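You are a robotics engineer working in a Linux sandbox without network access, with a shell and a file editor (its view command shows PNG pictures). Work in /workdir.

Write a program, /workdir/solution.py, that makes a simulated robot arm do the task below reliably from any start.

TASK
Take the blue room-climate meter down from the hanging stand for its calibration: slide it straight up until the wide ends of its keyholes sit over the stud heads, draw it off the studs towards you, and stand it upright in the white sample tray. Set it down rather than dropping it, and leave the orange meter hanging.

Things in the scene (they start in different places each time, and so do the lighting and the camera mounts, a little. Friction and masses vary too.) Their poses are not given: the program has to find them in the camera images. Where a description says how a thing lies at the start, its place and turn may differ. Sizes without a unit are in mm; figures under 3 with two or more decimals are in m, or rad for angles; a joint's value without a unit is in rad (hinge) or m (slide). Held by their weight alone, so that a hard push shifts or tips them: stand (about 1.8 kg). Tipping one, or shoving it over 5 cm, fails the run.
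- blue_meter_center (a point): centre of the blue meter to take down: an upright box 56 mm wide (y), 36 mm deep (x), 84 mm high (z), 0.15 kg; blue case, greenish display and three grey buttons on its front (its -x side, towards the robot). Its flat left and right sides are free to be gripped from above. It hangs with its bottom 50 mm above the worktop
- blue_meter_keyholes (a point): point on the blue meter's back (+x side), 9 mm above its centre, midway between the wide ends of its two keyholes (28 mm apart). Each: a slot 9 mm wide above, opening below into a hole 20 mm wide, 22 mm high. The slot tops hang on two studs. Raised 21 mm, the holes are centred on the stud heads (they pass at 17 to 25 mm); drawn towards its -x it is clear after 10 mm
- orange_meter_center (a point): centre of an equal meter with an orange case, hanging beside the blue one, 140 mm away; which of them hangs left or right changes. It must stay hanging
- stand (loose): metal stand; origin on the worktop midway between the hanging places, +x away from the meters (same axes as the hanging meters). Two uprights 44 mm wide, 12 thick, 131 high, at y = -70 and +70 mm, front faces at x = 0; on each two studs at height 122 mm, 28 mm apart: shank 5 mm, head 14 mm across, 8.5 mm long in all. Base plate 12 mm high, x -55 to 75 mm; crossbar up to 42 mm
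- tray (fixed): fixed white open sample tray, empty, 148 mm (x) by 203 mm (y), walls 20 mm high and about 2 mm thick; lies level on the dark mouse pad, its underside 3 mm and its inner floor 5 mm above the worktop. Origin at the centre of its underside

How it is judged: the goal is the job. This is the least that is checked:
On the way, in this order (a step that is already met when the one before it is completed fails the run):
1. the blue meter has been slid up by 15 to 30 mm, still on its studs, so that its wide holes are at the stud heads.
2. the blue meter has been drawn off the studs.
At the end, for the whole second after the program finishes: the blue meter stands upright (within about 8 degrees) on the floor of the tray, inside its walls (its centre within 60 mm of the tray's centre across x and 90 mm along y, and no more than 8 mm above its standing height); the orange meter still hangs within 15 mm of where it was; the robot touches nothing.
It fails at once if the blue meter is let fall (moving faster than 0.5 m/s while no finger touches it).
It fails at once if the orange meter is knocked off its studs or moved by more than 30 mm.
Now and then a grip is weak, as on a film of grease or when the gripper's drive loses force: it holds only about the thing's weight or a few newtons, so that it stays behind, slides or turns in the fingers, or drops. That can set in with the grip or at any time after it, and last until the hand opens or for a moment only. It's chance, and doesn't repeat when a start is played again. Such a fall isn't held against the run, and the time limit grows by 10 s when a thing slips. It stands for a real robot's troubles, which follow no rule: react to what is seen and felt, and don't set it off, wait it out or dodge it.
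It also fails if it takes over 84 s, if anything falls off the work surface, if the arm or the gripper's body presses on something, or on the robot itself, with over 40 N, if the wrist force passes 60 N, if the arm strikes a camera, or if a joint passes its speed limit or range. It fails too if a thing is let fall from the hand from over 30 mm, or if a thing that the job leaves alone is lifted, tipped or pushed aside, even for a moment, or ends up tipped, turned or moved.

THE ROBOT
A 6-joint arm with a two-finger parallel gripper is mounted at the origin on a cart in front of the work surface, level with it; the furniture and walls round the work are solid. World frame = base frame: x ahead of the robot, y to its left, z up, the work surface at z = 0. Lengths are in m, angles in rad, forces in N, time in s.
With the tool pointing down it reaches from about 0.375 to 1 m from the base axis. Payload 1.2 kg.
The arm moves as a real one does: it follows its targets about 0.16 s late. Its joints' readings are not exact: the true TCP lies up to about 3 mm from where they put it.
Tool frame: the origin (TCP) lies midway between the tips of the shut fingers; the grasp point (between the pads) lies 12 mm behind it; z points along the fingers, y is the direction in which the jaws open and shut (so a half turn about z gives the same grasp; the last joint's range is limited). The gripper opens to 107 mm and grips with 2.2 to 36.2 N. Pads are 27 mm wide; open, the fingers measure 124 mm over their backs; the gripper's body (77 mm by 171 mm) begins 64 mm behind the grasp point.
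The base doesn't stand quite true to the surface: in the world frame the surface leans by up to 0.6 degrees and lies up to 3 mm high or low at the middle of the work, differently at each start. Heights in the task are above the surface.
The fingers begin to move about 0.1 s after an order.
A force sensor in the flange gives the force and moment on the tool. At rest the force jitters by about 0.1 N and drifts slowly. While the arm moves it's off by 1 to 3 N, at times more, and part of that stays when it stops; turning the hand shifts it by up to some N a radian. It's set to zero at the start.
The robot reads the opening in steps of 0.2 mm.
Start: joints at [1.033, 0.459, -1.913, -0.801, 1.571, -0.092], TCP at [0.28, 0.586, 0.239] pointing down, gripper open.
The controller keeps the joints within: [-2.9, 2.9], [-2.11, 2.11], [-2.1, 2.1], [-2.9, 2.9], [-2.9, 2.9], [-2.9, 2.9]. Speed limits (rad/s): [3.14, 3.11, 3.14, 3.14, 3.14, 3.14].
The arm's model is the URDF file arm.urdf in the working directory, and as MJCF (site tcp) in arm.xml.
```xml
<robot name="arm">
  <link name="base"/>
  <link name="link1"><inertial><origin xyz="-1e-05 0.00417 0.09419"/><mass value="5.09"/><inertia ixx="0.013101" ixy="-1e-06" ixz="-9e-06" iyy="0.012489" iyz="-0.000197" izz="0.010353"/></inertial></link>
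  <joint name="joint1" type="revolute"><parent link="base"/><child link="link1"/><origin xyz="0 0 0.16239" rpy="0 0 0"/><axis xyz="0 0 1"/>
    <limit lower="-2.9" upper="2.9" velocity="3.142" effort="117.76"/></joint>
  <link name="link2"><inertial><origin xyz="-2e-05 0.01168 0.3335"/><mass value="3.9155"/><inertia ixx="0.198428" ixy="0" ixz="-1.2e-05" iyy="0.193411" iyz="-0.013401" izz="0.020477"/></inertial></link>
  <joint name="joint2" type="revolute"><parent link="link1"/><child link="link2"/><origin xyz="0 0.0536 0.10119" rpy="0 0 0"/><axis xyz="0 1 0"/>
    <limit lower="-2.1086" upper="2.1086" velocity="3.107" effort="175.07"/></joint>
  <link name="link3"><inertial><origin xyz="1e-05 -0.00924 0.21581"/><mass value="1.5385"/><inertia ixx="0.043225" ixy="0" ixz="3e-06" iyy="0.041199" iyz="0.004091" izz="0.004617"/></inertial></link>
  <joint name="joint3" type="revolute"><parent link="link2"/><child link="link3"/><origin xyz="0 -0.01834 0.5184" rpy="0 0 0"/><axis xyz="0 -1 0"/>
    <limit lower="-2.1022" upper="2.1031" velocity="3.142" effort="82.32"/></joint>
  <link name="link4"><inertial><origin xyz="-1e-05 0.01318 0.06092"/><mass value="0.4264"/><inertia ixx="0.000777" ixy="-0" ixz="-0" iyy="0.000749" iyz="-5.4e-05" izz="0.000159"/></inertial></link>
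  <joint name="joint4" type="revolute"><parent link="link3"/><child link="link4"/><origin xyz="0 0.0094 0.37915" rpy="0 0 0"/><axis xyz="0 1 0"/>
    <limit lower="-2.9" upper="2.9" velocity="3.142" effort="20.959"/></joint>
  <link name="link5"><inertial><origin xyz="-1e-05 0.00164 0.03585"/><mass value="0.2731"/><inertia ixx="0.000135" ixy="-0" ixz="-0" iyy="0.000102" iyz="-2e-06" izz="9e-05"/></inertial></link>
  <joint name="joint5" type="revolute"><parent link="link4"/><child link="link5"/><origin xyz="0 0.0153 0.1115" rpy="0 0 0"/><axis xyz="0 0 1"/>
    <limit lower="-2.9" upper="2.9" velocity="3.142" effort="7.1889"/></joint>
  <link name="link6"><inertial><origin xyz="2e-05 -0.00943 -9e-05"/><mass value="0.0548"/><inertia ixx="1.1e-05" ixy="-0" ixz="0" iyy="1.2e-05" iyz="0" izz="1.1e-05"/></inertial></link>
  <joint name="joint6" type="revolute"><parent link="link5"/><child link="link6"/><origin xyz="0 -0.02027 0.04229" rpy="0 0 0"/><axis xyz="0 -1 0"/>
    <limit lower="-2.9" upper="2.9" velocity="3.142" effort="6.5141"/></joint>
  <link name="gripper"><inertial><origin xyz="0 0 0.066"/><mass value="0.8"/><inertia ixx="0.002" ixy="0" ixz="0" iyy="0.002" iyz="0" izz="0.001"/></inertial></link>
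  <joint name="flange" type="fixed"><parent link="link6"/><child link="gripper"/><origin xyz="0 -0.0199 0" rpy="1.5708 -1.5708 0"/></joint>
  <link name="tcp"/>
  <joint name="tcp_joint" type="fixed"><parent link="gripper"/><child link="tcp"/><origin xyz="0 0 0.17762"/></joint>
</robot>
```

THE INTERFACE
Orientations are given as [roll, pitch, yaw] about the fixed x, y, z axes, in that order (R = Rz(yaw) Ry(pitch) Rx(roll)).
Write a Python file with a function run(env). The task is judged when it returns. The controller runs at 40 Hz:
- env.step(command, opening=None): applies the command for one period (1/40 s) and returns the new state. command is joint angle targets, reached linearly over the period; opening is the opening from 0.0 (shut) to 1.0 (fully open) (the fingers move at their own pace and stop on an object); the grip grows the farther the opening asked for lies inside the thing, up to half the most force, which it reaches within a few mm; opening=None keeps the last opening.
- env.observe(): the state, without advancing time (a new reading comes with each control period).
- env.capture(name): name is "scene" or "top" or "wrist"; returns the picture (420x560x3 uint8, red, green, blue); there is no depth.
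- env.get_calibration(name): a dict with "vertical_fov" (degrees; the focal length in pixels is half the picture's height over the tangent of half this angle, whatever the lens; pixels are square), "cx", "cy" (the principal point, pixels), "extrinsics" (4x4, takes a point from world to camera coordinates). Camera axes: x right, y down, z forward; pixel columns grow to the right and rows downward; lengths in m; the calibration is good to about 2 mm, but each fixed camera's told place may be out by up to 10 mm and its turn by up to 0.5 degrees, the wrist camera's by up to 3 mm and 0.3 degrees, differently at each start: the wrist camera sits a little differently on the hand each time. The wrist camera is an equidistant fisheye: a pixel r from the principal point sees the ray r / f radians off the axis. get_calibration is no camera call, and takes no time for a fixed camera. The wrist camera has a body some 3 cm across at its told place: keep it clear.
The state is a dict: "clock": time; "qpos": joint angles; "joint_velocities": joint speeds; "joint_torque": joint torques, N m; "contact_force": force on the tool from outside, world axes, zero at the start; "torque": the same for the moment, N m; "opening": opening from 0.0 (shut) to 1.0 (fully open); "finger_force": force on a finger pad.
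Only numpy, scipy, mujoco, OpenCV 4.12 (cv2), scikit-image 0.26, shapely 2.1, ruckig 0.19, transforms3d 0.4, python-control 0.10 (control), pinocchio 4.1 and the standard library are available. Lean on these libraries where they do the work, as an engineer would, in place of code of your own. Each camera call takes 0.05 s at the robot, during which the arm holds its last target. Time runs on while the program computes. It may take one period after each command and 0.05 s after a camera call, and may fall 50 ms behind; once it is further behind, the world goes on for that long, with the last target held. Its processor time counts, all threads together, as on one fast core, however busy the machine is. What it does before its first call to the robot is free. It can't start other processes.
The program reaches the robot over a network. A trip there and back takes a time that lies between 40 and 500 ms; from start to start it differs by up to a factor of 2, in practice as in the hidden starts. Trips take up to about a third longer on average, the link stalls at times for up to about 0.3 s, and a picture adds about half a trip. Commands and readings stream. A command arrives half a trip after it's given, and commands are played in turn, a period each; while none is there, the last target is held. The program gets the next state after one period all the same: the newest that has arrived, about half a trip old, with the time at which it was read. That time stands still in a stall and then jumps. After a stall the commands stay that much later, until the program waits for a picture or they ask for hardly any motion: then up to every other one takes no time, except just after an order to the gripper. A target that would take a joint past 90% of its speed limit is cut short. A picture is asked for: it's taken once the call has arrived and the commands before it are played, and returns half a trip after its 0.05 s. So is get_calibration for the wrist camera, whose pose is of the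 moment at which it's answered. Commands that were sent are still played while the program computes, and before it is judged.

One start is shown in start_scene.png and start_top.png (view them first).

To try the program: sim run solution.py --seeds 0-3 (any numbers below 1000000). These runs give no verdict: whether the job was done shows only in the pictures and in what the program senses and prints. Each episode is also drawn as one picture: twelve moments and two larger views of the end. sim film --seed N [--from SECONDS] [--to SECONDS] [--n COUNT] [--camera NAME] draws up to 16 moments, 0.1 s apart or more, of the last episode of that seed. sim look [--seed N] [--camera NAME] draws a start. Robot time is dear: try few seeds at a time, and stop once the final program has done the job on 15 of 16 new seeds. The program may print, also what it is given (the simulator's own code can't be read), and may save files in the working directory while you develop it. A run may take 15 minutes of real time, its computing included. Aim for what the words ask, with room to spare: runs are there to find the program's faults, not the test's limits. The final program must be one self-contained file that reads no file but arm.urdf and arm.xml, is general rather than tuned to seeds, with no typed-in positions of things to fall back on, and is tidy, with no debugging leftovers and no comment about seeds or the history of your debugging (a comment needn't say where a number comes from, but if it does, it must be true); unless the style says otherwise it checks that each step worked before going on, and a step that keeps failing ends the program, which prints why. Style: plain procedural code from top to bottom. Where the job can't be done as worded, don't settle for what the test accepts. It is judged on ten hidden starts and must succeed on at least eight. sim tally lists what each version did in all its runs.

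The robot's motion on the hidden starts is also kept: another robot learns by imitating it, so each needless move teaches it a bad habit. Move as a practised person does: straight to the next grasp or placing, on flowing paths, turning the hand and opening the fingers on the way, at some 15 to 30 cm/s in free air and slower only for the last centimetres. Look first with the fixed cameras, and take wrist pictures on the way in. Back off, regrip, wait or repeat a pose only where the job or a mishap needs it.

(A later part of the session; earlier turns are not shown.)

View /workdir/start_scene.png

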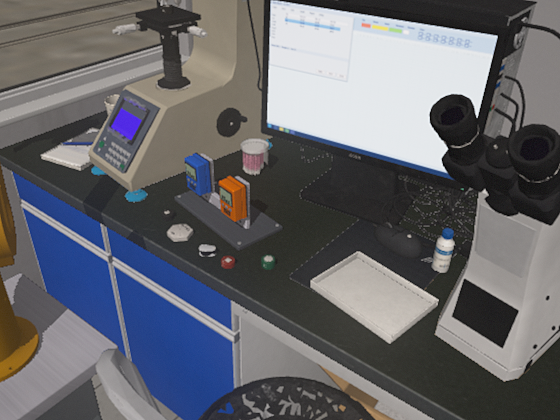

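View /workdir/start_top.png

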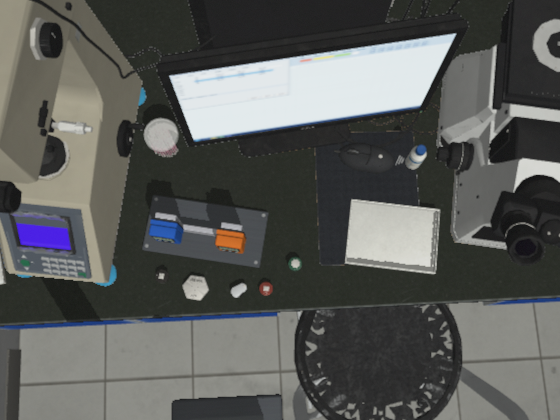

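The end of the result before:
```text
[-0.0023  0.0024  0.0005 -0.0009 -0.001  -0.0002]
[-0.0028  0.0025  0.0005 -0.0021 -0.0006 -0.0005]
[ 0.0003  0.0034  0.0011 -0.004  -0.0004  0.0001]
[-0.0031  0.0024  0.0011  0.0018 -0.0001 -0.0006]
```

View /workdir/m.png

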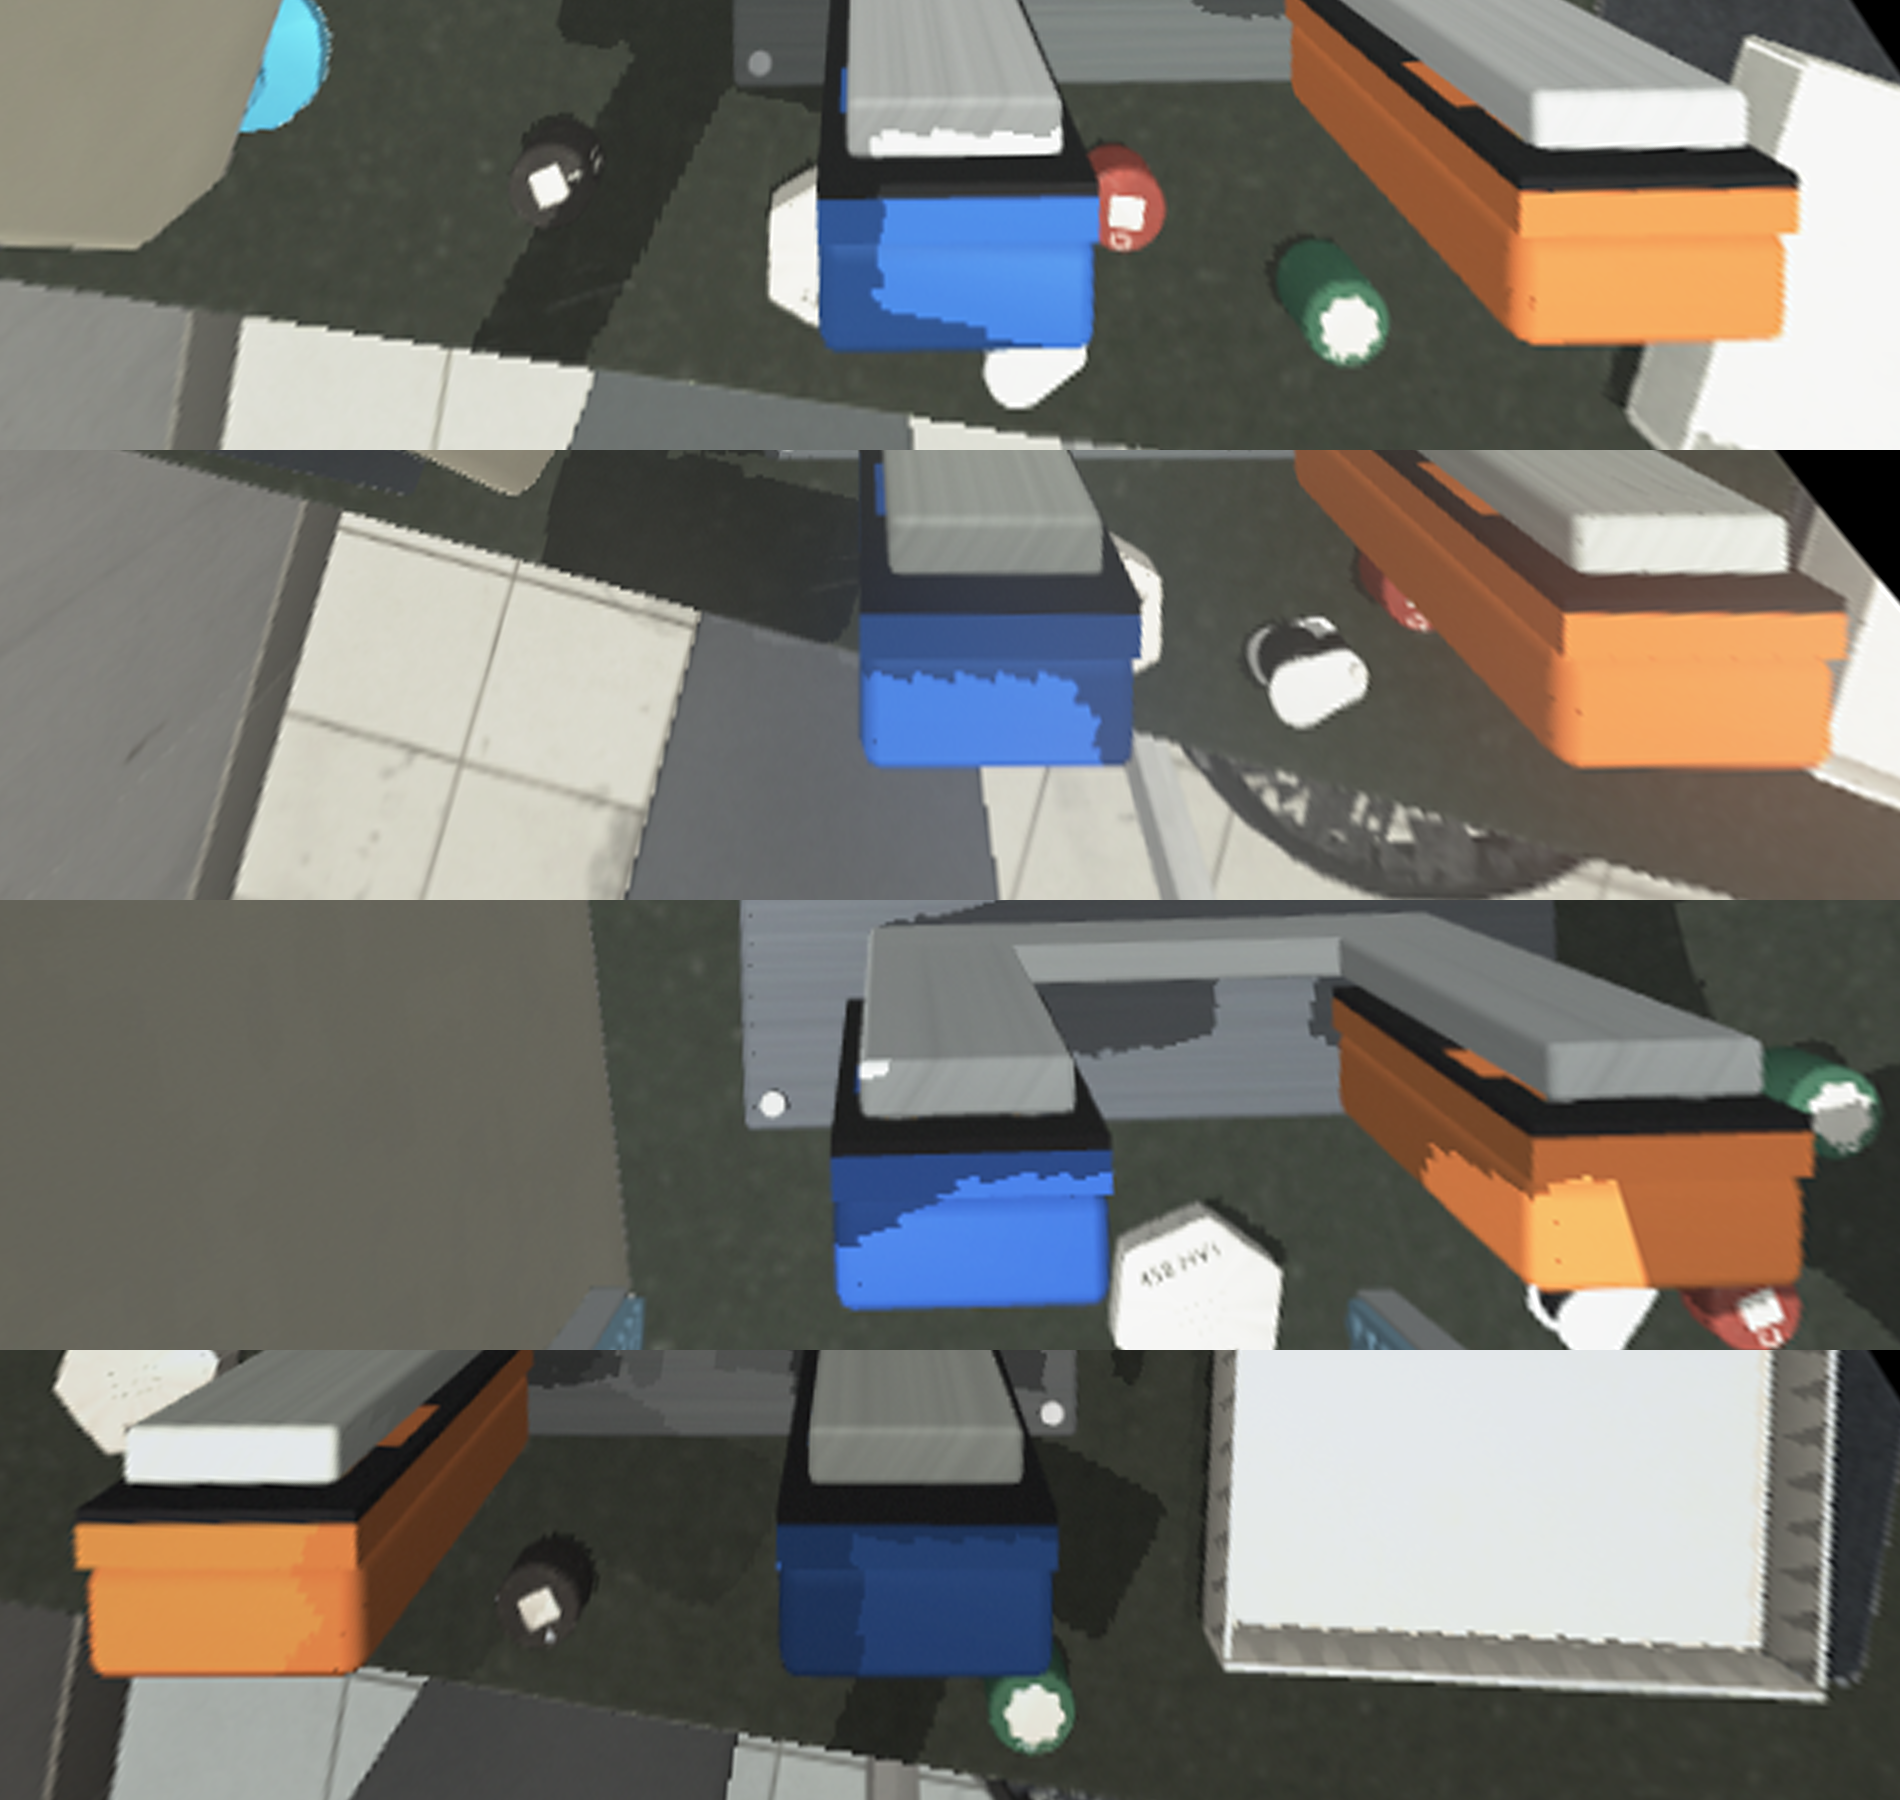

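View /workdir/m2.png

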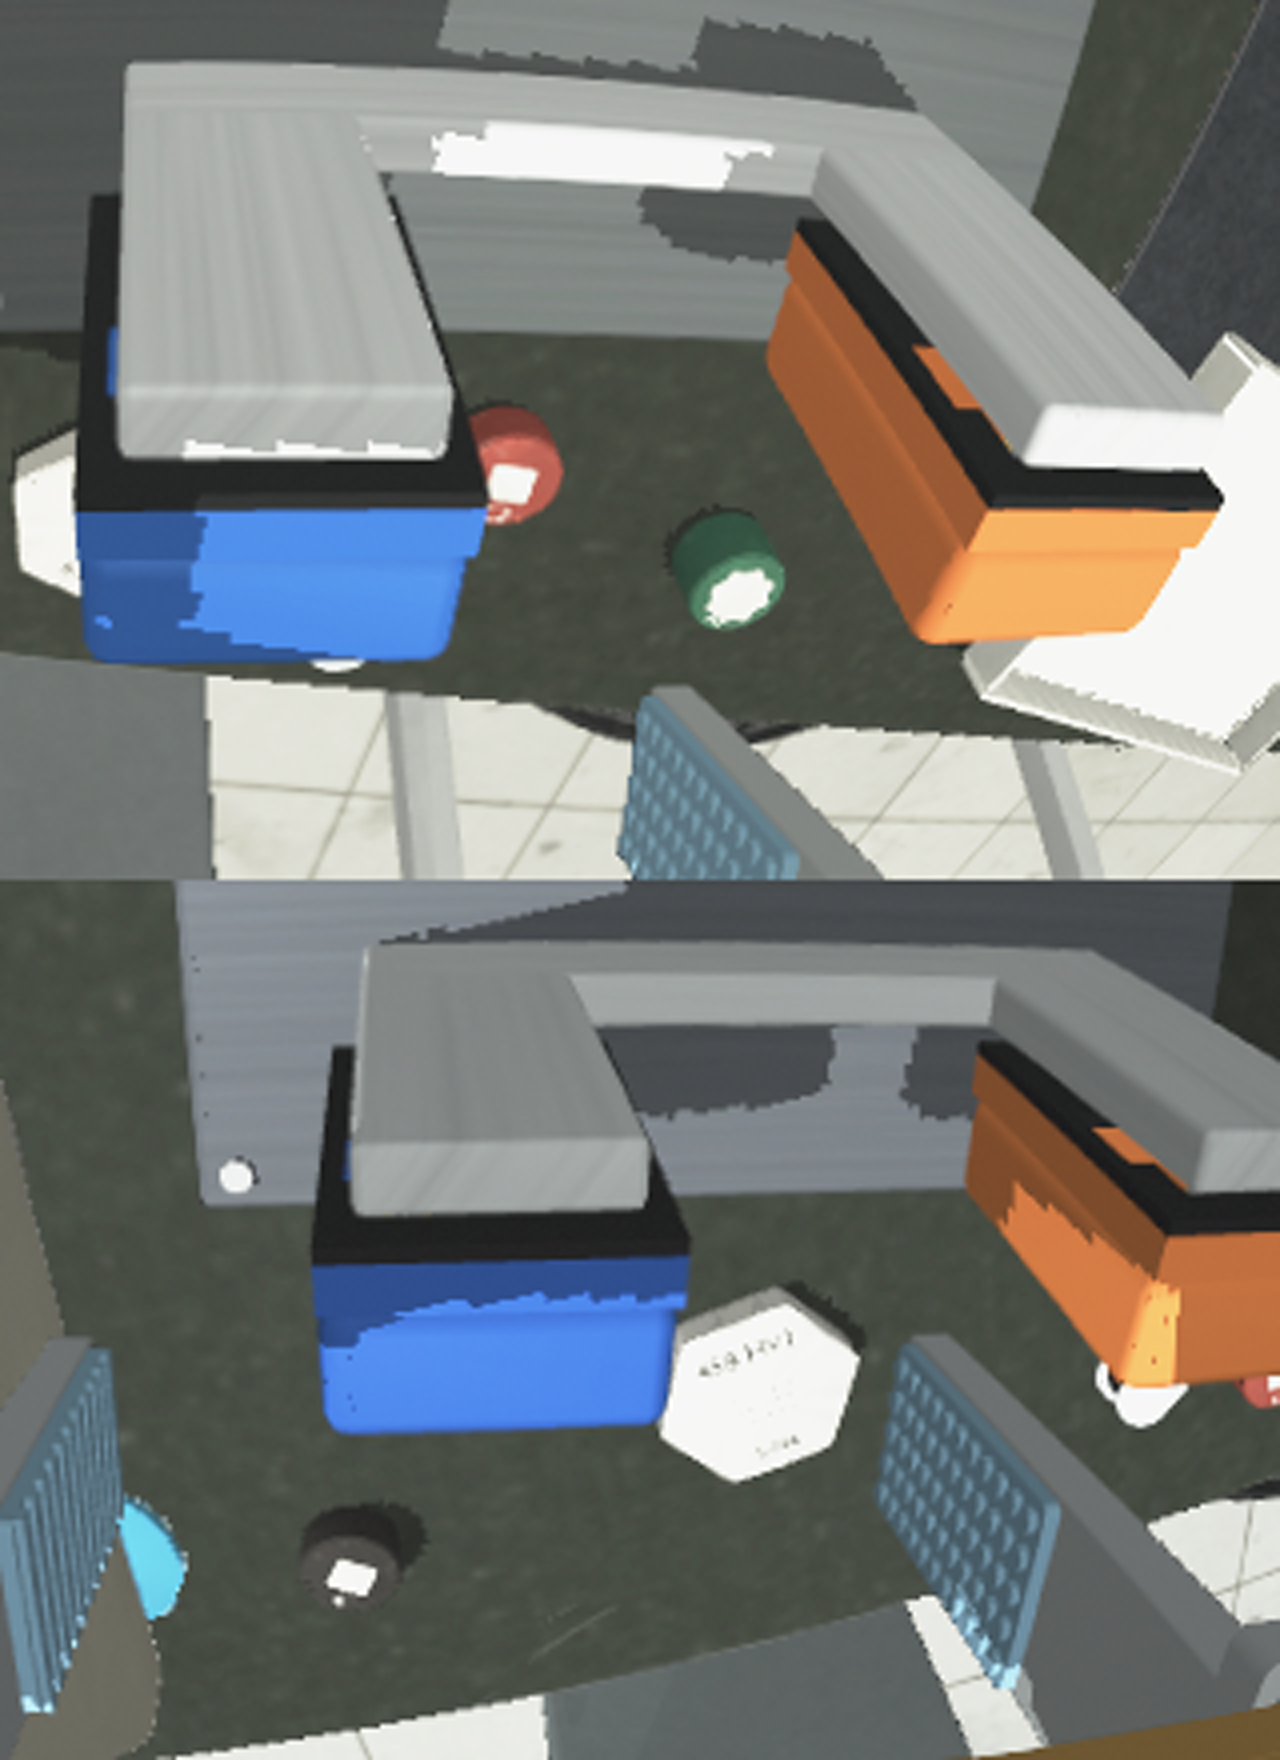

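```bash
cd /workdir; cat > v9.py <<'E'
exec(open('v8.py').read().split('out=[]')[0])
rows=[]
ims=[(pickle.load(open(f,'rb'))['wrist']) for f in sorted(glob.glob('data/p_*'))]+[L['pics'][0][0] for L in Ls]
L=Ls[0];M=np.linalg.inv(L['wrist_cal']['extrinsics']@fk(L['q0']))
for im in ims:
    X,Y=np.meshgrid(np.arange(.02,-.02,-.0004),np.arange(-.07,.07,.0002),indexing='ij')
    r=cv2.remap(im,proj(np.stack([X,Y,0*X],-1),M,L['wrist_cal']).astype('f'),None,cv2.INTER_CUBIC);rows.append(r)
    h=cv2.cvtColor(r,cv2.COLOR_RGB2HSV);print(np.median(h[40:60,60:70].reshape(-1,3),0),np.median(h[40:60,630:640].reshape(-1,3),0))
cv2.imwrite('m.png',np.hstack([np.vstack(rows[:8]),np.vstack(rows[8:])])[...,::-1])
for L in Ls:
    h=cv2.cvtColor(L['pics'][0][0],cv2.COLOR_RGB2HSV);m=cv2.inRange(h,(102,100,30),(120,255,255))>0;print(np.percentile(h[m],[2,20,50,80,98],axis=0).T)
E
python3 v9.py
```

View /workdir/m.png

```text
[101.  86. 110.] [101.  82.  99.]
[100.  79.  94.] [100.  78.  91.]
[ 99.  76. 102.] [100.  74.  95.]
[101.  84. 159.] [101.  81.  89.]
[99.  72.  99.5] [99. 60. 92.]
[101.  82. 103.] [101.  82.  94.]
[101.  71.  97.] [101.  76.  88.]
[99. 76. 91.] [100.  75.  69.]
[99. 71. 88.] [99. 71. 76.]
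[101.  81.  80.] [100.  79.  76.]
[101.   63.5 116. ] [100.   43.   94.5]
[101.  86. 103.] [99.  27.5 98. ]
[ 99.  76. 142.] [ 99.   73.  132.5]
[ 99.  71. 130.] [ 98.  49. 126.]
[101.  79. 118.] [100.  79. 104.]
[99. 72. 93.] [99.  70.  81.5]
[[107. 108. 108. 109. 109.]
 [126. 164. 168. 169. 171.]
 [112. 148. 233. 235. 238.]]
[[109.   109.   110.   110.   111.  ]
 [118.   137.   151.   163.   166.  ]
 [114.64 139.   155.   229.   230.  ]]
[[109. 109. 110. 110. 111.]
 [137. 170. 171. 174. 177.]
 [107. 136. 231. 235. 237.]]
[[109.   109.   109.   109.   110.  ]
 [137.24 167.   170.   172.   174.  ]
 [ 63.    87.   110.   112.   117.  ]]
```

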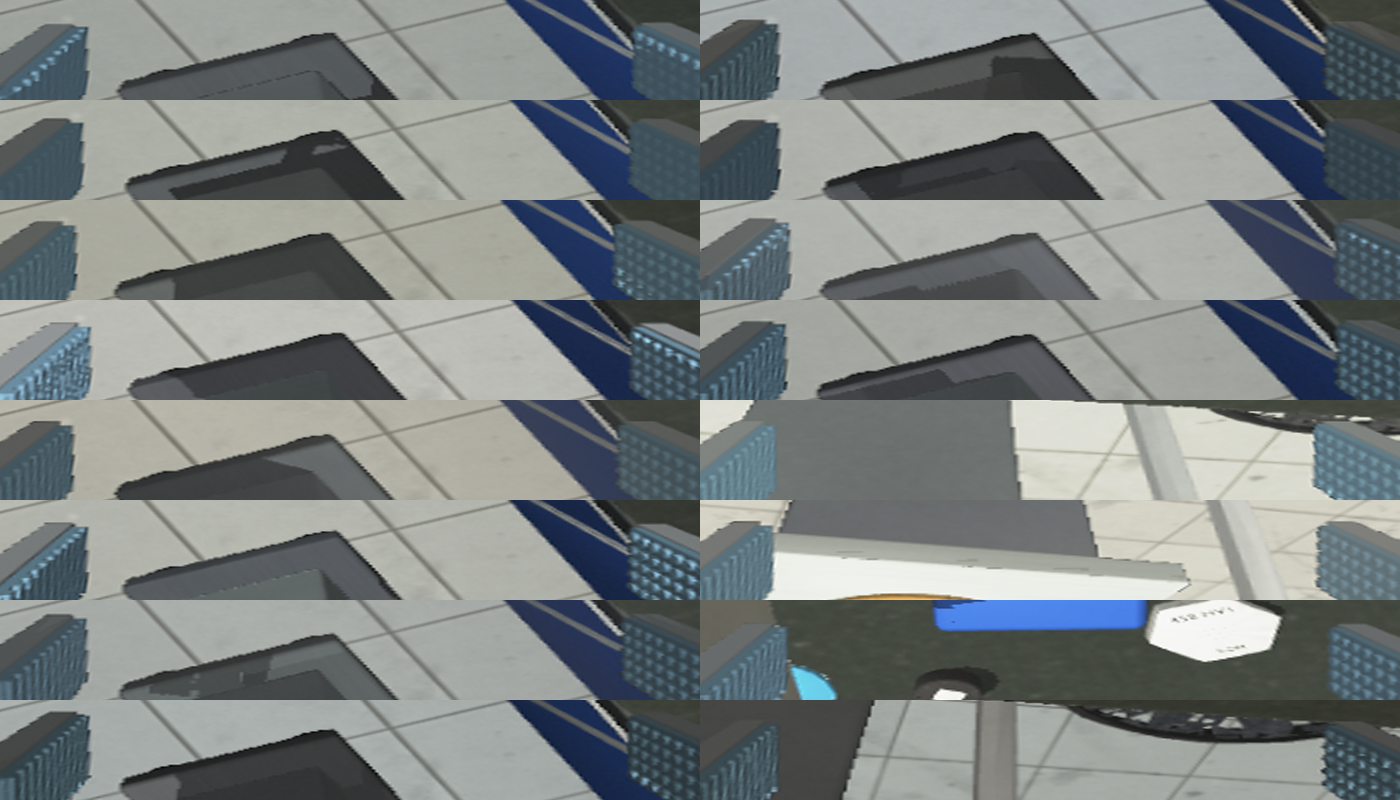

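```bash
cd /workdir; cat > core.py <<'E'
import cv2
import mujoco
import numpy as np
from scipy.ndimage import map_coordinates
from scipy.optimize import least_squares
from scipy.spatial.transform import Rotation

cv2.setNumThreads(1)
MODEL = mujoco.MjModel.from_xml_path("arm.xml")
DATA = mujoco.MjData(MODEL)

DT = 1 / 40
JAW_TRAVEL = 0.107
PAD_SETBACK = 0.012
ELBOW_LIMIT = -2.07
CAMERA_REACH = 0.69
HALF = np.array([0.018, 0.028, 0.042])
HANG_HEIGHT = 0.092
TRAY_FLOOR = 0.005
GRIP_ABOVE = 0.004
LIFT = 0.021

def pose(xyz=(0, 0, 0), rpy=(0, 0, 0)):
    T = np.eye(4)
    T[:3, :3] = Rotation.from_euler("xyz", rpy).as_matrix()
    T[:3, 3] = xyz
    return T

def apply(T, points):
    return points @ T[:3, :3].T + T[:3, 3]

def fk(q):
    DATA.qpos[:] = q
    mujoco.mj_kinematics(MODEL, DATA)
    T = np.eye(4)
    T[:3, :3] = DATA.site_xmat[0].reshape(3, 3)
    T[:3, 3] = DATA.site_xpos[0] - PAD_SETBACK * T[:3, 2]
    return T

def ik(T):
    azimuth = np.arctan2(T[1, 3], T[0, 3])
    q = np.array([azimuth, 0.5, -1.9, -0.8, np.pi / 2, azimuth - np.arctan2(T[0, 1], -T[1, 1])])
    J = np.zeros((6, 6))
    for _ in range(30):
        now = fk(q)
        error = np.r_[T[:3, 3] - now[:3, 3], cv2.Rodrigues(T[:3, :3] @ now[:3, :3].T)[0].ravel()]
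        if np.abs(error).max() < 2e-5:
            return q if q[2] > ELBOW_LIMIT and np.abs(q[3:]).max() < 2.8 else None
        mujoco.mj_comPos(MODEL, DATA)
        mujoco.mj_jac(MODEL, DATA, J[:3], J[3:], now[:3, 3].copy(), MODEL.site_bodyid[0])
        q = q + np.clip(np.linalg.solve(J.T @ J + 1e-6 * np.eye(6), J.T @ error), -0.5, 0.5)
    return None

def reach(T):
    for lean in np.arange(0, 0.9, 0.02):
        q = ik(T @ pose(rpy=(0, -lean, 0)))
        if q is not None:
            return q
    raise RuntimeError("out of reach")

def send(arm, q, opening=None):
    arm["q"] = q
    arm["state"] = arm["env"].step(q, opening)

def hold(arm, seconds, opening=None):
    for _ in range(round(seconds / DT)):
        send(arm, arm["q"], opening)

def path(start, legs, blend):
    times, knots = [0.0], [start]
    for q, speed in legs:
        length = np.linalg.norm(fk(q)[:3, 3] - fk(knots[-1])[:3, 3])
        times.append(times[-1] + max(length / speed, np.abs(q - knots[-1]).max() / 1.1, DT))
        knots.append(q)
    window = np.hanning(round(blend / DT) + 2)[1:-1]
    t = np.arange(2 - len(window), times[-1] / DT + len(window)) * DT
    return np.transpose([np.convolve(np.interp(t, times, joint), window / window.sum(), "valid")
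                         for joint in np.transpose(knots)])

def move(arm, legs, blend=0.5, opening=None):
    for q in path(arm["q"], legs, blend):
        send(arm, q, opening)

def focal(cal):
    return 210 / np.tan(np.radians(cal["vertical_fov"]) / 2)

def fisheye(points, cal):
    r = np.hypot(points[..., 0], points[..., 1]) + 1e-12
    return points[..., :2] * (focal(cal) * np.arctan2(r, points[..., 2]) / r)[..., None] + (cal["cx"], cal["cy"])

def blue_mask(image):
    hsv = cv2.cvtColor(image, cv2.COLOR_RGB2HSV)
    return cv2.inRange(hsv, (104, 100, 0), (117, 255, 255)) & cv2.inRange(cv2.subtract(image[..., 2], image[..., 0]), 32, 255)

def patches(mask, cal, height):
    camera = np.linalg.inv(cal["extrinsics"])
    found = []
    for contour in cv2.findContours(mask, cv2.RETR_EXTERNAL, cv2.CHAIN_APPROX_NONE)[0]:
        if cv2.contourArea(contour) > 100:
            rays = np.c_[(contour[:, 0] - (cal["cx"], cal["cy"])) / focal(cal), np.ones(len(contour))] @ camera[:3, :3].T
            points = camera[:3, 3] + rays * (height - camera[2, 3]) / rays[:, 2:]
            centre, size, _ = cv2.minAreaRect(points[:, :2].astype(np.float32))
            found.append((np.array(centre), np.sort(size)))
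    return found

def survey(image, cal):
    hsv = cv2.cvtColor(image, cv2.COLOR_RGB2HSV)
    blues = patches(blue_mask(image), cal, 0.11)
    oranges = patches(cv2.inRange(hsv, (6, 130, 80), (26, 255, 255)), cal, 0.11)
    whites = patches(cv2.inRange(hsv, (0, 0, 140), (180, 60, 255)), cal, 0.02)
    blue, orange = min(((b[0], o[0]) for b in blues for o in oranges), key=lambda p: abs(np.linalg.norm(p[0] - p[1]) - 0.14))
    tray = min(whites, key=lambda w: np.abs(w[1] - (0.148, 0.203)).sum())[0]
    side = np.sign(blue[1] - orange[1])
    along = side * (blue - orange)
    return pose((*blue, HANG_HEIGHT), (0, 0, np.arctan2(-along[0], along[1]))), side, tray

def pad_offset(image, cal, mount):
    x, y = np.meshgrid(np.linspace(-0.008, 0.008, 30), np.arange(-0.006, 0.006, 0.0002), indexing="ij")
    edges = []
    for side in (1, -1):
        strip = np.stack([x, side * JAW_TRAVEL / 2 + y, np.full_like(x, PAD_SETBACK)], -1)
        pixels = fisheye(apply(np.linalg.inv(mount), strip), cal).astype(np.float32)
        hsv = cv2.cvtColor(cv2.remap(image, pixels, None, cv2.INTER_LINEAR), cv2.COLOR_RGB2HSV)
        pad = (cv2.inRange(hsv, (93, 40, 30), (105, 135, 255)) > 0).mean(0)
        step = side * (np.convolve(pad, np.r_[np.ones(7), -np.ones(7)], "valid"))
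        edges.append(y[0, 6 + np.argmax(step)] + 0.0001)
    print('pads', np.round(np.array(edges)*1000,2))
    return np.mean(edges)

CASE = np.array([(x, sy * (HALF[1] - inset), sz * (HALF[2] - inset))
                 for x, inset in ((-0.0172, 0.001), (0.015, 0)) for sy in (-1, 1) for sz in (-1, 1)])

def case_outline(eye):
    shown = {}
    for axis in range(3):
        for bit in (0, 1):
            ray = eye - CASE[[i for i in range(8) if (i >> (2 - axis)) & 1 == bit]].mean(0)
            shown[axis, bit] = (2 * bit - 1) * ray[axis] > 0.06 * np.linalg.norm(ray) and (axis, bit) != (0, 1)
    points = []
    for i in range(8):
        for axis in range(3):
            j = i | 4 >> axis
            a, b = [shown[k, (i >> (2 - k)) & 1] for k in range(3) if k != axis]
            if j != i and a != b:
                points.append(np.linspace(CASE[i], CASE[j], int(np.linalg.norm(CASE[i]-CASE[j])/0.003))[1:-1])
    return np.vstack(points)

def signed_distance(mask):
    d = cv2.distanceTransform(~mask, cv2.DIST_L2, 5) - cv2.distanceTransform(mask, cv2.DIST_L2, 5)
    return cv2.GaussianBlur(d - 0.5 * np.sign(d), (0, 0), 0.8)

def nudge(T, v):
    step = np.eye(4)
    step[:3, :3] = cv2.Rodrigues(v[3:] / 30)[0]
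    step[:3, 3] = v[:3] / 1000
    return T @ step

def fit(field, cal, camera, guess, free):
    view = np.linalg.inv(camera)
    basis = np.eye(6)[:, free]
    for scale in (6, 1):
        points = case_outline(apply(np.linalg.inv(guess), camera[:3, 3]))
        def residual(v):
            pixels = fisheye(apply(view @ nudge(guess, basis @ v), points), cal)
            return map_coordinates(field, pixels.T[::-1], output=float, order=1, mode="nearest")
        result = least_squares(residual, np.zeros(len(free)), loss="cauchy", f_scale=scale, max_nfev=15, xtol=1e-3, ftol=1e-3)
        guess = nudge(guess, basis @ result.x)
    return guess, np.mean(np.abs(result.fun) < 1.5)

def find_hanging(image, cal, camera, guess):
    mask = cv2.morphologyEx(blue_mask(image), cv2.MORPH_OPEN, np.ones((3, 3)))
    x, y = np.meshgrid(np.arange(-60, 61) / 1000, np.arange(-70, 71) / 1000, indexing="ij")
    plane = np.stack([x, y, np.full_like(x, HALF[2])], -1)
    flat = cv2.remap(mask, fisheye(apply(np.linalg.inv(camera) @ guess, plane), cal).astype(np.float32), None, cv2.INTER_LINEAR)
    best = np.argmax(cv2.GaussianBlur(cv2.blur(flat.astype(np.float32), (56, 32)), (0, 0), 2))
    return fit(signed_distance(mask), cal, camera, guess @ pose((x.flat[best], y.flat[best], 0)), [0, 1, 2, 5])
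E
cat > v10.py <<'E'
from core import *
import glob,pickle,time
np.set_printoptions(precision=4,suppress=True)
out=[]
for f in sorted(glob.glob('data/h_*')):
    L=pickle.load(open(f,'rb'));cal=L['wrist_cal'];M=np.linalg.inv(cal['extrinsics']@fk(L['q0']));g,side,tr=survey(L['top'],L['top_cal'])
    for im,s in L['pics']:
        t=time.time();o=pad_offset(im,cal,M);cam=fk(s['qpos'])@pose((0,-o,0))@M
        T,sc=find_hanging(im,cal,cam,g);print(T[:3,3],Rotation.from_matrix(T[:3,:3]).as_euler('xyz'),sc,time.time()-t)
        big=cv2.resize(im,None,fx=3,fy=3,interpolation=cv2.INTER_CUBIC);px=fisheye(apply(np.linalg.inv(cam)@T,case_outline(apply(np.linalg.inv(T),cam[:3,3]))),cal)
        for p in px:cv2.circle(big,tuple(np.round(p*3+1).astype(int)),1,(255,0,0),-1)
        c=(px.mean(0)*3).astype(int);out.append(big[c[1]-170:c[1]+150,c[0]-220:c[0]+220])
cv2.imwrite('m.png',np.vstack([np.hstack(out[::2]),np.hstack(out[1::2])])[...,::-1])
E
python3 v10.py
```

View /workdir/m.png

```text
pads [-0.7 -1.3]
[ 0.5485 -0.0302  0.0918] [0.     0.     0.1737] 1.0 0.019568681716918945
pads [-0.7 -1.3]
[ 0.5484 -0.03    0.0919] [0.    0.    0.162] 0.9791666666666666 0.013733863830566406
pads [ 0.3 -2.3]
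[0.511  0.0634 0.0911] [0.    0.    0.262] 0.9583333333333334 0.009639739990234375
pads [ 0.3 -2.1]
[0.5109 0.0637 0.0918] [0.     0.     0.2675] 0.9583333333333334 0.009690046310424805
pads [2.3 0.9]
[0.6101 0.0599 0.0917] [ 0.     0.    -0.254] 1.0 0.008760213851928711
pads [2.1 0.9]
[0.6093 0.06   0.0909] [ 0.      0.     -0.2491] 0.9791666666666666 0.009093046188354492
pads [ 1.5 -0.9]
[ 0.5441 -0.151   0.0891] [0.     0.     0.1743] 0.9583333333333334 0.009708881378173828
pads [ 1.3 -0.9]
[ 0.5435 -0.1503  0.0891] [0.    0.    0.171] 0.9583333333333334 0.009502649307250977
```

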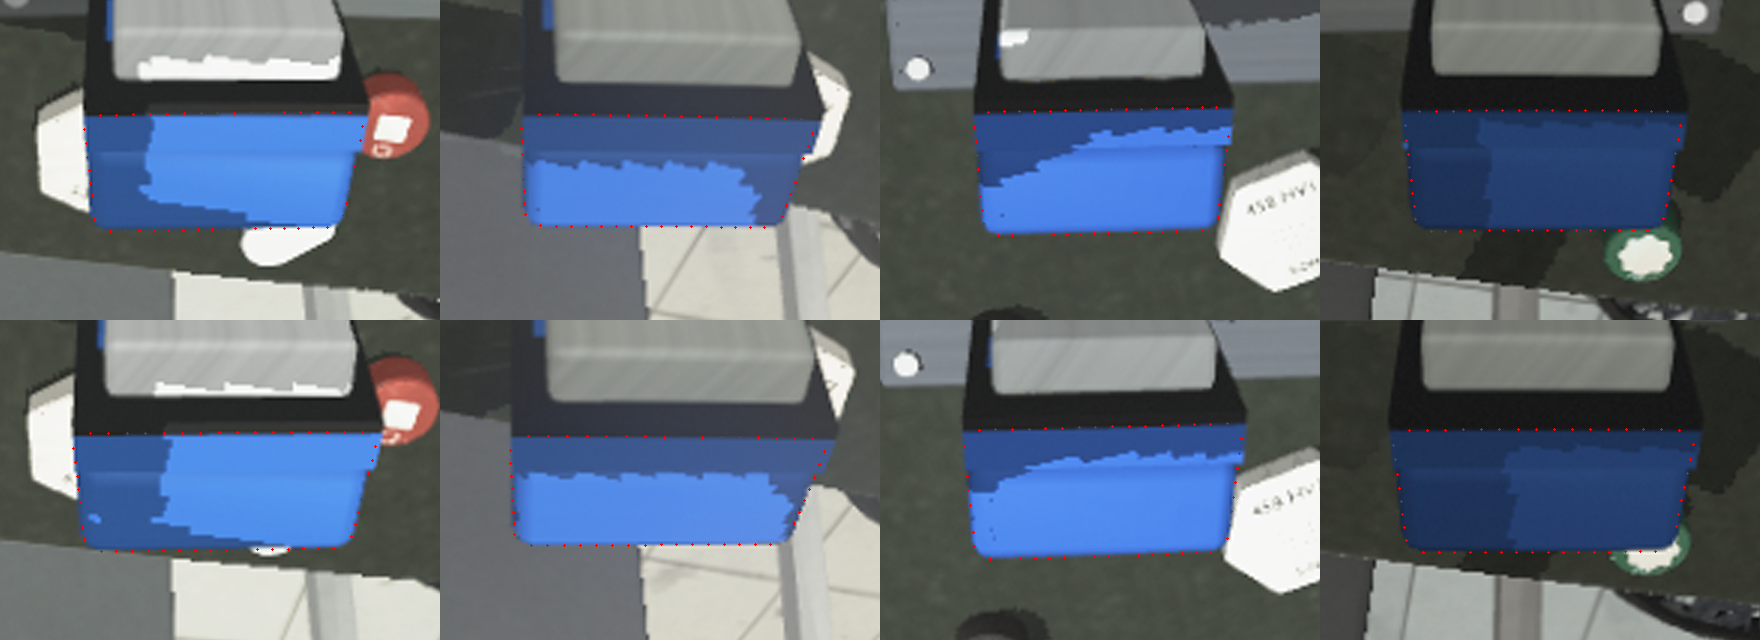

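```bash
cd /workdir; cat > rec.py <<'E'

_run = run
def run(env):
    import pickle, traceback
    L={'log':[],'pics':[],'cal':{}}
    class E:
        def step(s,q,opening=None):
            st=env.step(q,opening);L['log'].append((np.array(q),opening,st));return st
        def observe(s):return env.observe()
        def capture(s,n):
            im=env.capture(n);L['pics'].append((n,im,env.observe(),len(L['log'])))
            return im
        def get_calibration(s,n):
            c=env.get_calibration(n);L['cal'][n]=c;L.setdefault('q0',env.observe()['qpos']);return c
    try:_run(E())
    except Exception: traceback.print_exc()
    finally:
        import os
        n=len(os.listdir('rec'));pickle.dump(L,open('rec/%03d.pkl'%n,'wb'));print('rec',n)
E
mkdir -p rec; cat > nom.py <<'E'

def grip(pitch):
    return pose((0, 0, GRIP_ABOVE), (np.pi, pitch, 0))

def choose_pitch(meter, mount):
    best=None
    for pitch in np.arange(-0.2, 0.75, 0.02):
        if ik(meter @ pose((-0.016,0,LIFT)) @ grip(pitch)) is None or ik(meter @ grip(pitch)) is None: continue
        if best is not None and (meter @ grip(pitch) @ mount)[0,3] > CAMERA_REACH: break
        best=pitch
        if ik(meter @ pose((-0.065,0,LIFT)) @ grip(pitch)) is not None and pitch>0.15: break
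    return best

def run(env):
    np.set_printoptions(precision=4,suppress=True)
    arm={"env":env}
    hang,side,tray=survey(env.capture("top"),env.get_calibration("top"))
    cal=env.get_calibration("wrist");arm["state"]=env.observe();arm["q"]=np.array(arm["state"]["qpos"])
    mount=np.linalg.inv(cal["extrinsics"]@fk(arm["q"]))
    pitch=choose_pitch(hang,mount)
    via=reach(pose((.39,.16,.225),(np.pi,.6,.3)))
    move(arm,[(via,.3),(reach(hang@pose((-.015,0,.09))@grip(max(pitch,.1))),.25)],.7)
    hold(arm,.15)
    im=env.capture("wrist");mount=pose((0,-pad_offset(im,cal,mount),0))@mount
    M,score=find_hanging(im,cal,fk(env.observe()["qpos"])@mount,hang)
    tray=tray+(M-hang)[:2,3]
    pitch=choose_pitch(M,mount);G=grip(pitch);print(M[:3,3],score,pitch,side,tray,(M@G@mount)[:3,3])
    at=lambda *p:reach(M@pose(p)@G)
    move(arm,[(at(-.005,0,.06),.15),(at(0,0,.012),.15),(at(0,0,0),.06)],.4)
    hold(arm,1.0,0.)
    def inhand():
        im=env.capture("wrist");T,s=fit(signed_distance(blue_mask(im)),cal,G@mount,np.eye(4),[0,1,2]);st=env.observe()
        print(round(st['clock'],2),T[:3,3]*1000,s,st['opening']*107,st['finger_force'],st['contact_force'])
    inhand()
    move(arm,[(at(0,0,LIFT),.05)],.3);hold(arm,.1)
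    inhand()
    legs=[(at(-.016,0,LIFT),.025)]
    if side>0: legs+=[(at(-.065,-.04,LIFT),.15),(at(-.065,-.14,LIFT),.22),(at(-.065,-.2,LIFT),.22)]
    else: legs+=[(at(-.035,-.05,LIFT),.15)]
    floor=M[2,3]-HANG_HEIGHT+TRAY_FLOOR+HALF[2]
    for s in np.arange(-.02,.051,.01):
        P=pose((*(tray+s*np.array([.65,-.75])),floor))
        if ik(P@pose((0,0,-.01))@G) is not None:break
    put=lambda *p:reach(P@pose(p)@G)
    move(arm,legs+[(put(0,.04,.06),.22),(put(0,0,.03),.15)],.5)
    inhand()
    f0=None
    for q in path(arm['q'],[(put(0,0,.008),.08),(put(0,0,-.01),.01)],.3):
        send(arm,q);st=arm['state'];z=fk(st['qpos'])[2,3]-floor-GRIP_ABOVE
        if z>.007 or f0 is None:f0=st['contact_force'][2]
        elif st['contact_force'][2]-f0>2:break
    print('touch',z,fk(arm['q'])[2,3]-floor-GRIP_ABOVE)
    move(arm,[(reach(pose((0,0,z-fk(arm['q'])[2,3]+floor+GRIP_ABOVE))@fk(arm['q'])),.03)],.1)
    hold(arm,.6,1.)
    move(arm,[(put(-.01,0,.09),.15)],.4);hold(arm,.15)
    im=env.capture("wrist");T,s=find_hanging(im,cal,fk(env.observe()["qpos"])@mount,P);print(T[:3,3]-P[:3,3],s)
E
cat core.py nom.py rec.py > dev.py; sim run dev.py --seeds 0-3
```

```text
seed 0: ran (18.09 s)
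  peaks (forces smoothed over 0.04 s; joint_speed as a share of its limit): {'wrist_N': 24.52, 'joint_speed': 0.18}
  printed:
    pads [3.1 0.7]
    [ 0.563  -0.1488  0.0944] 1.0 0.3799999999999997 -1.0 [ 0.5308 -0.4284] [ 0.6886 -0.1681  0.2056]
    7.67 [-2.1698  0.6532 -0.5746] 0.9375 56.01564256275759 18.0767765704811 [ 6.9756 -9.9357  1.3477]
    9.01 [-2.0959  0.6568 -0.5566] 0.9375 56.01564256275759 18.076407563203247 [  7.7255 -10.7225  -6.0471]
    12.28 [-2.3242  0.4102 -0.6923] 0.9583333333333334 56.01564256275759 18.076731432956876 [ 7.1633 -7.5544 -5.9639]
    touch -3.543766102060211e-05 -0.00537753919301916
    [ 0.001   0.0005 -0.0005] 1.0
    rec 0
seed 1: ran (19.03 s)
  peaks (forces smoothed over 0.04 s; joint_speed as a share of its limit): {'wrist_N': 31.89, 'joint_speed': 0.17}
  printed:
    pads [ 0.3 -2.3]
    [0.5107 0.0632 0.0913] 0.9583333333333334 0.7199999999999995 1.0 [ 0.5252 -0.386 ] [0.6559 0.1179 0.1544]
    7.29 [-2.3078 -0.5323  2.6525] 1.0 56.70719370550768 17.671690995611016 [ -5.4356 -19.2964   1.6409]
    8.78 [-0.4558 -0.1842  2.7189] 1.0 56.47667665792432 17.72065924378694 [-5.4822 -0.6557 -2.6234]
    13.0 [-0.0904 -0.1933  2.8411] 1.0 56.47667665792432 17.76931262853047 [-3.1187 -0.3801 -1.0582]
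    touch 0.0002692951998105979 -0.006125088113919545
    [0.0033 0.0002 0.0018] 1.0
    rec 3
seed 2: ran (18.53 s)
  peaks (forces smoothed over 0.04 s; joint_speed as a share of its limit): {'wrist_N': 22.84, 'joint_speed': 0.23}
  printed:
    pads [2.1 0.9]
    [0.6095 0.0599 0.0896] 0.9583333333333334 0.13999999999999985 1.0 [ 0.511  -0.4053] [0.7074 0.0518 0.2277]
    7.09 [-0.6251  0.7513  0.5516] 0.9583333333333334 56.01564256275759 18.083256650716066 [-3.991  -1.5058  5.3592]
    8.45 [-0.1455  0.7932  0.794 ] 0.9583333333333334 56.01564256275759 18.0831690877676 [-4.6181 -1.4531 -2.4087]
    12.65 [-1.2076  0.7392 -0.0675] 0.9375 56.01564256275759 18.08241424150765 [-2.5471 -1.9618 -1.6504]
    touch -0.0015052411379772208 -0.006625009606108203
    [ 0.0009  0.0001 -0.0027] 1.0
    rec 2
seed 3: ran (19.4 s)
  peaks (forces smoothed over 0.04 s; joint_speed as a share of its limit): {'wrist_N': 29.92, 'joint_speed': 0.17}
  printed:
    pads [2.3 0.1]
    [ 0.5734 -0.0572  0.0892] 1.0 0.29999999999999977 1.0 [ 0.4976 -0.4362] [ 0.6896 -0.0359  0.2102]
    7.89 [-1.9625  0.6918 -0.7669] 0.9583333333333334 56.01564256275759 18.0926363915205 [-0.9013 -2.1746  4.3898]
    9.34 [-3.4813  0.9691 -1.8683] 0.9583333333333334 56.01564256275759 18.092153538018465 [-0.072  -2.3369 -3.0639]
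    13.26 [-2.4894  0.4446 -1.0115] 0.9375 56.01564256275759 18.092048317193985 [ 0.0607 -2.4908 -2.8933]
    touch -0.0008123246919810069 -0.006876203019583454
    [ 0.0002  0.0006 -0.0012] 0.9791666666666666
    rec 1
seed 0 drawn, picture: /workdir/pics/film_27_0.png
seed 1 drawn, picture: /workdir/pics/film_27_1.png
seed 2 drawn, picture: /workdir/pics/film_27_2.png
seed 3 drawn, picture: /workdir/pics/film_27_3.png
4 run
```

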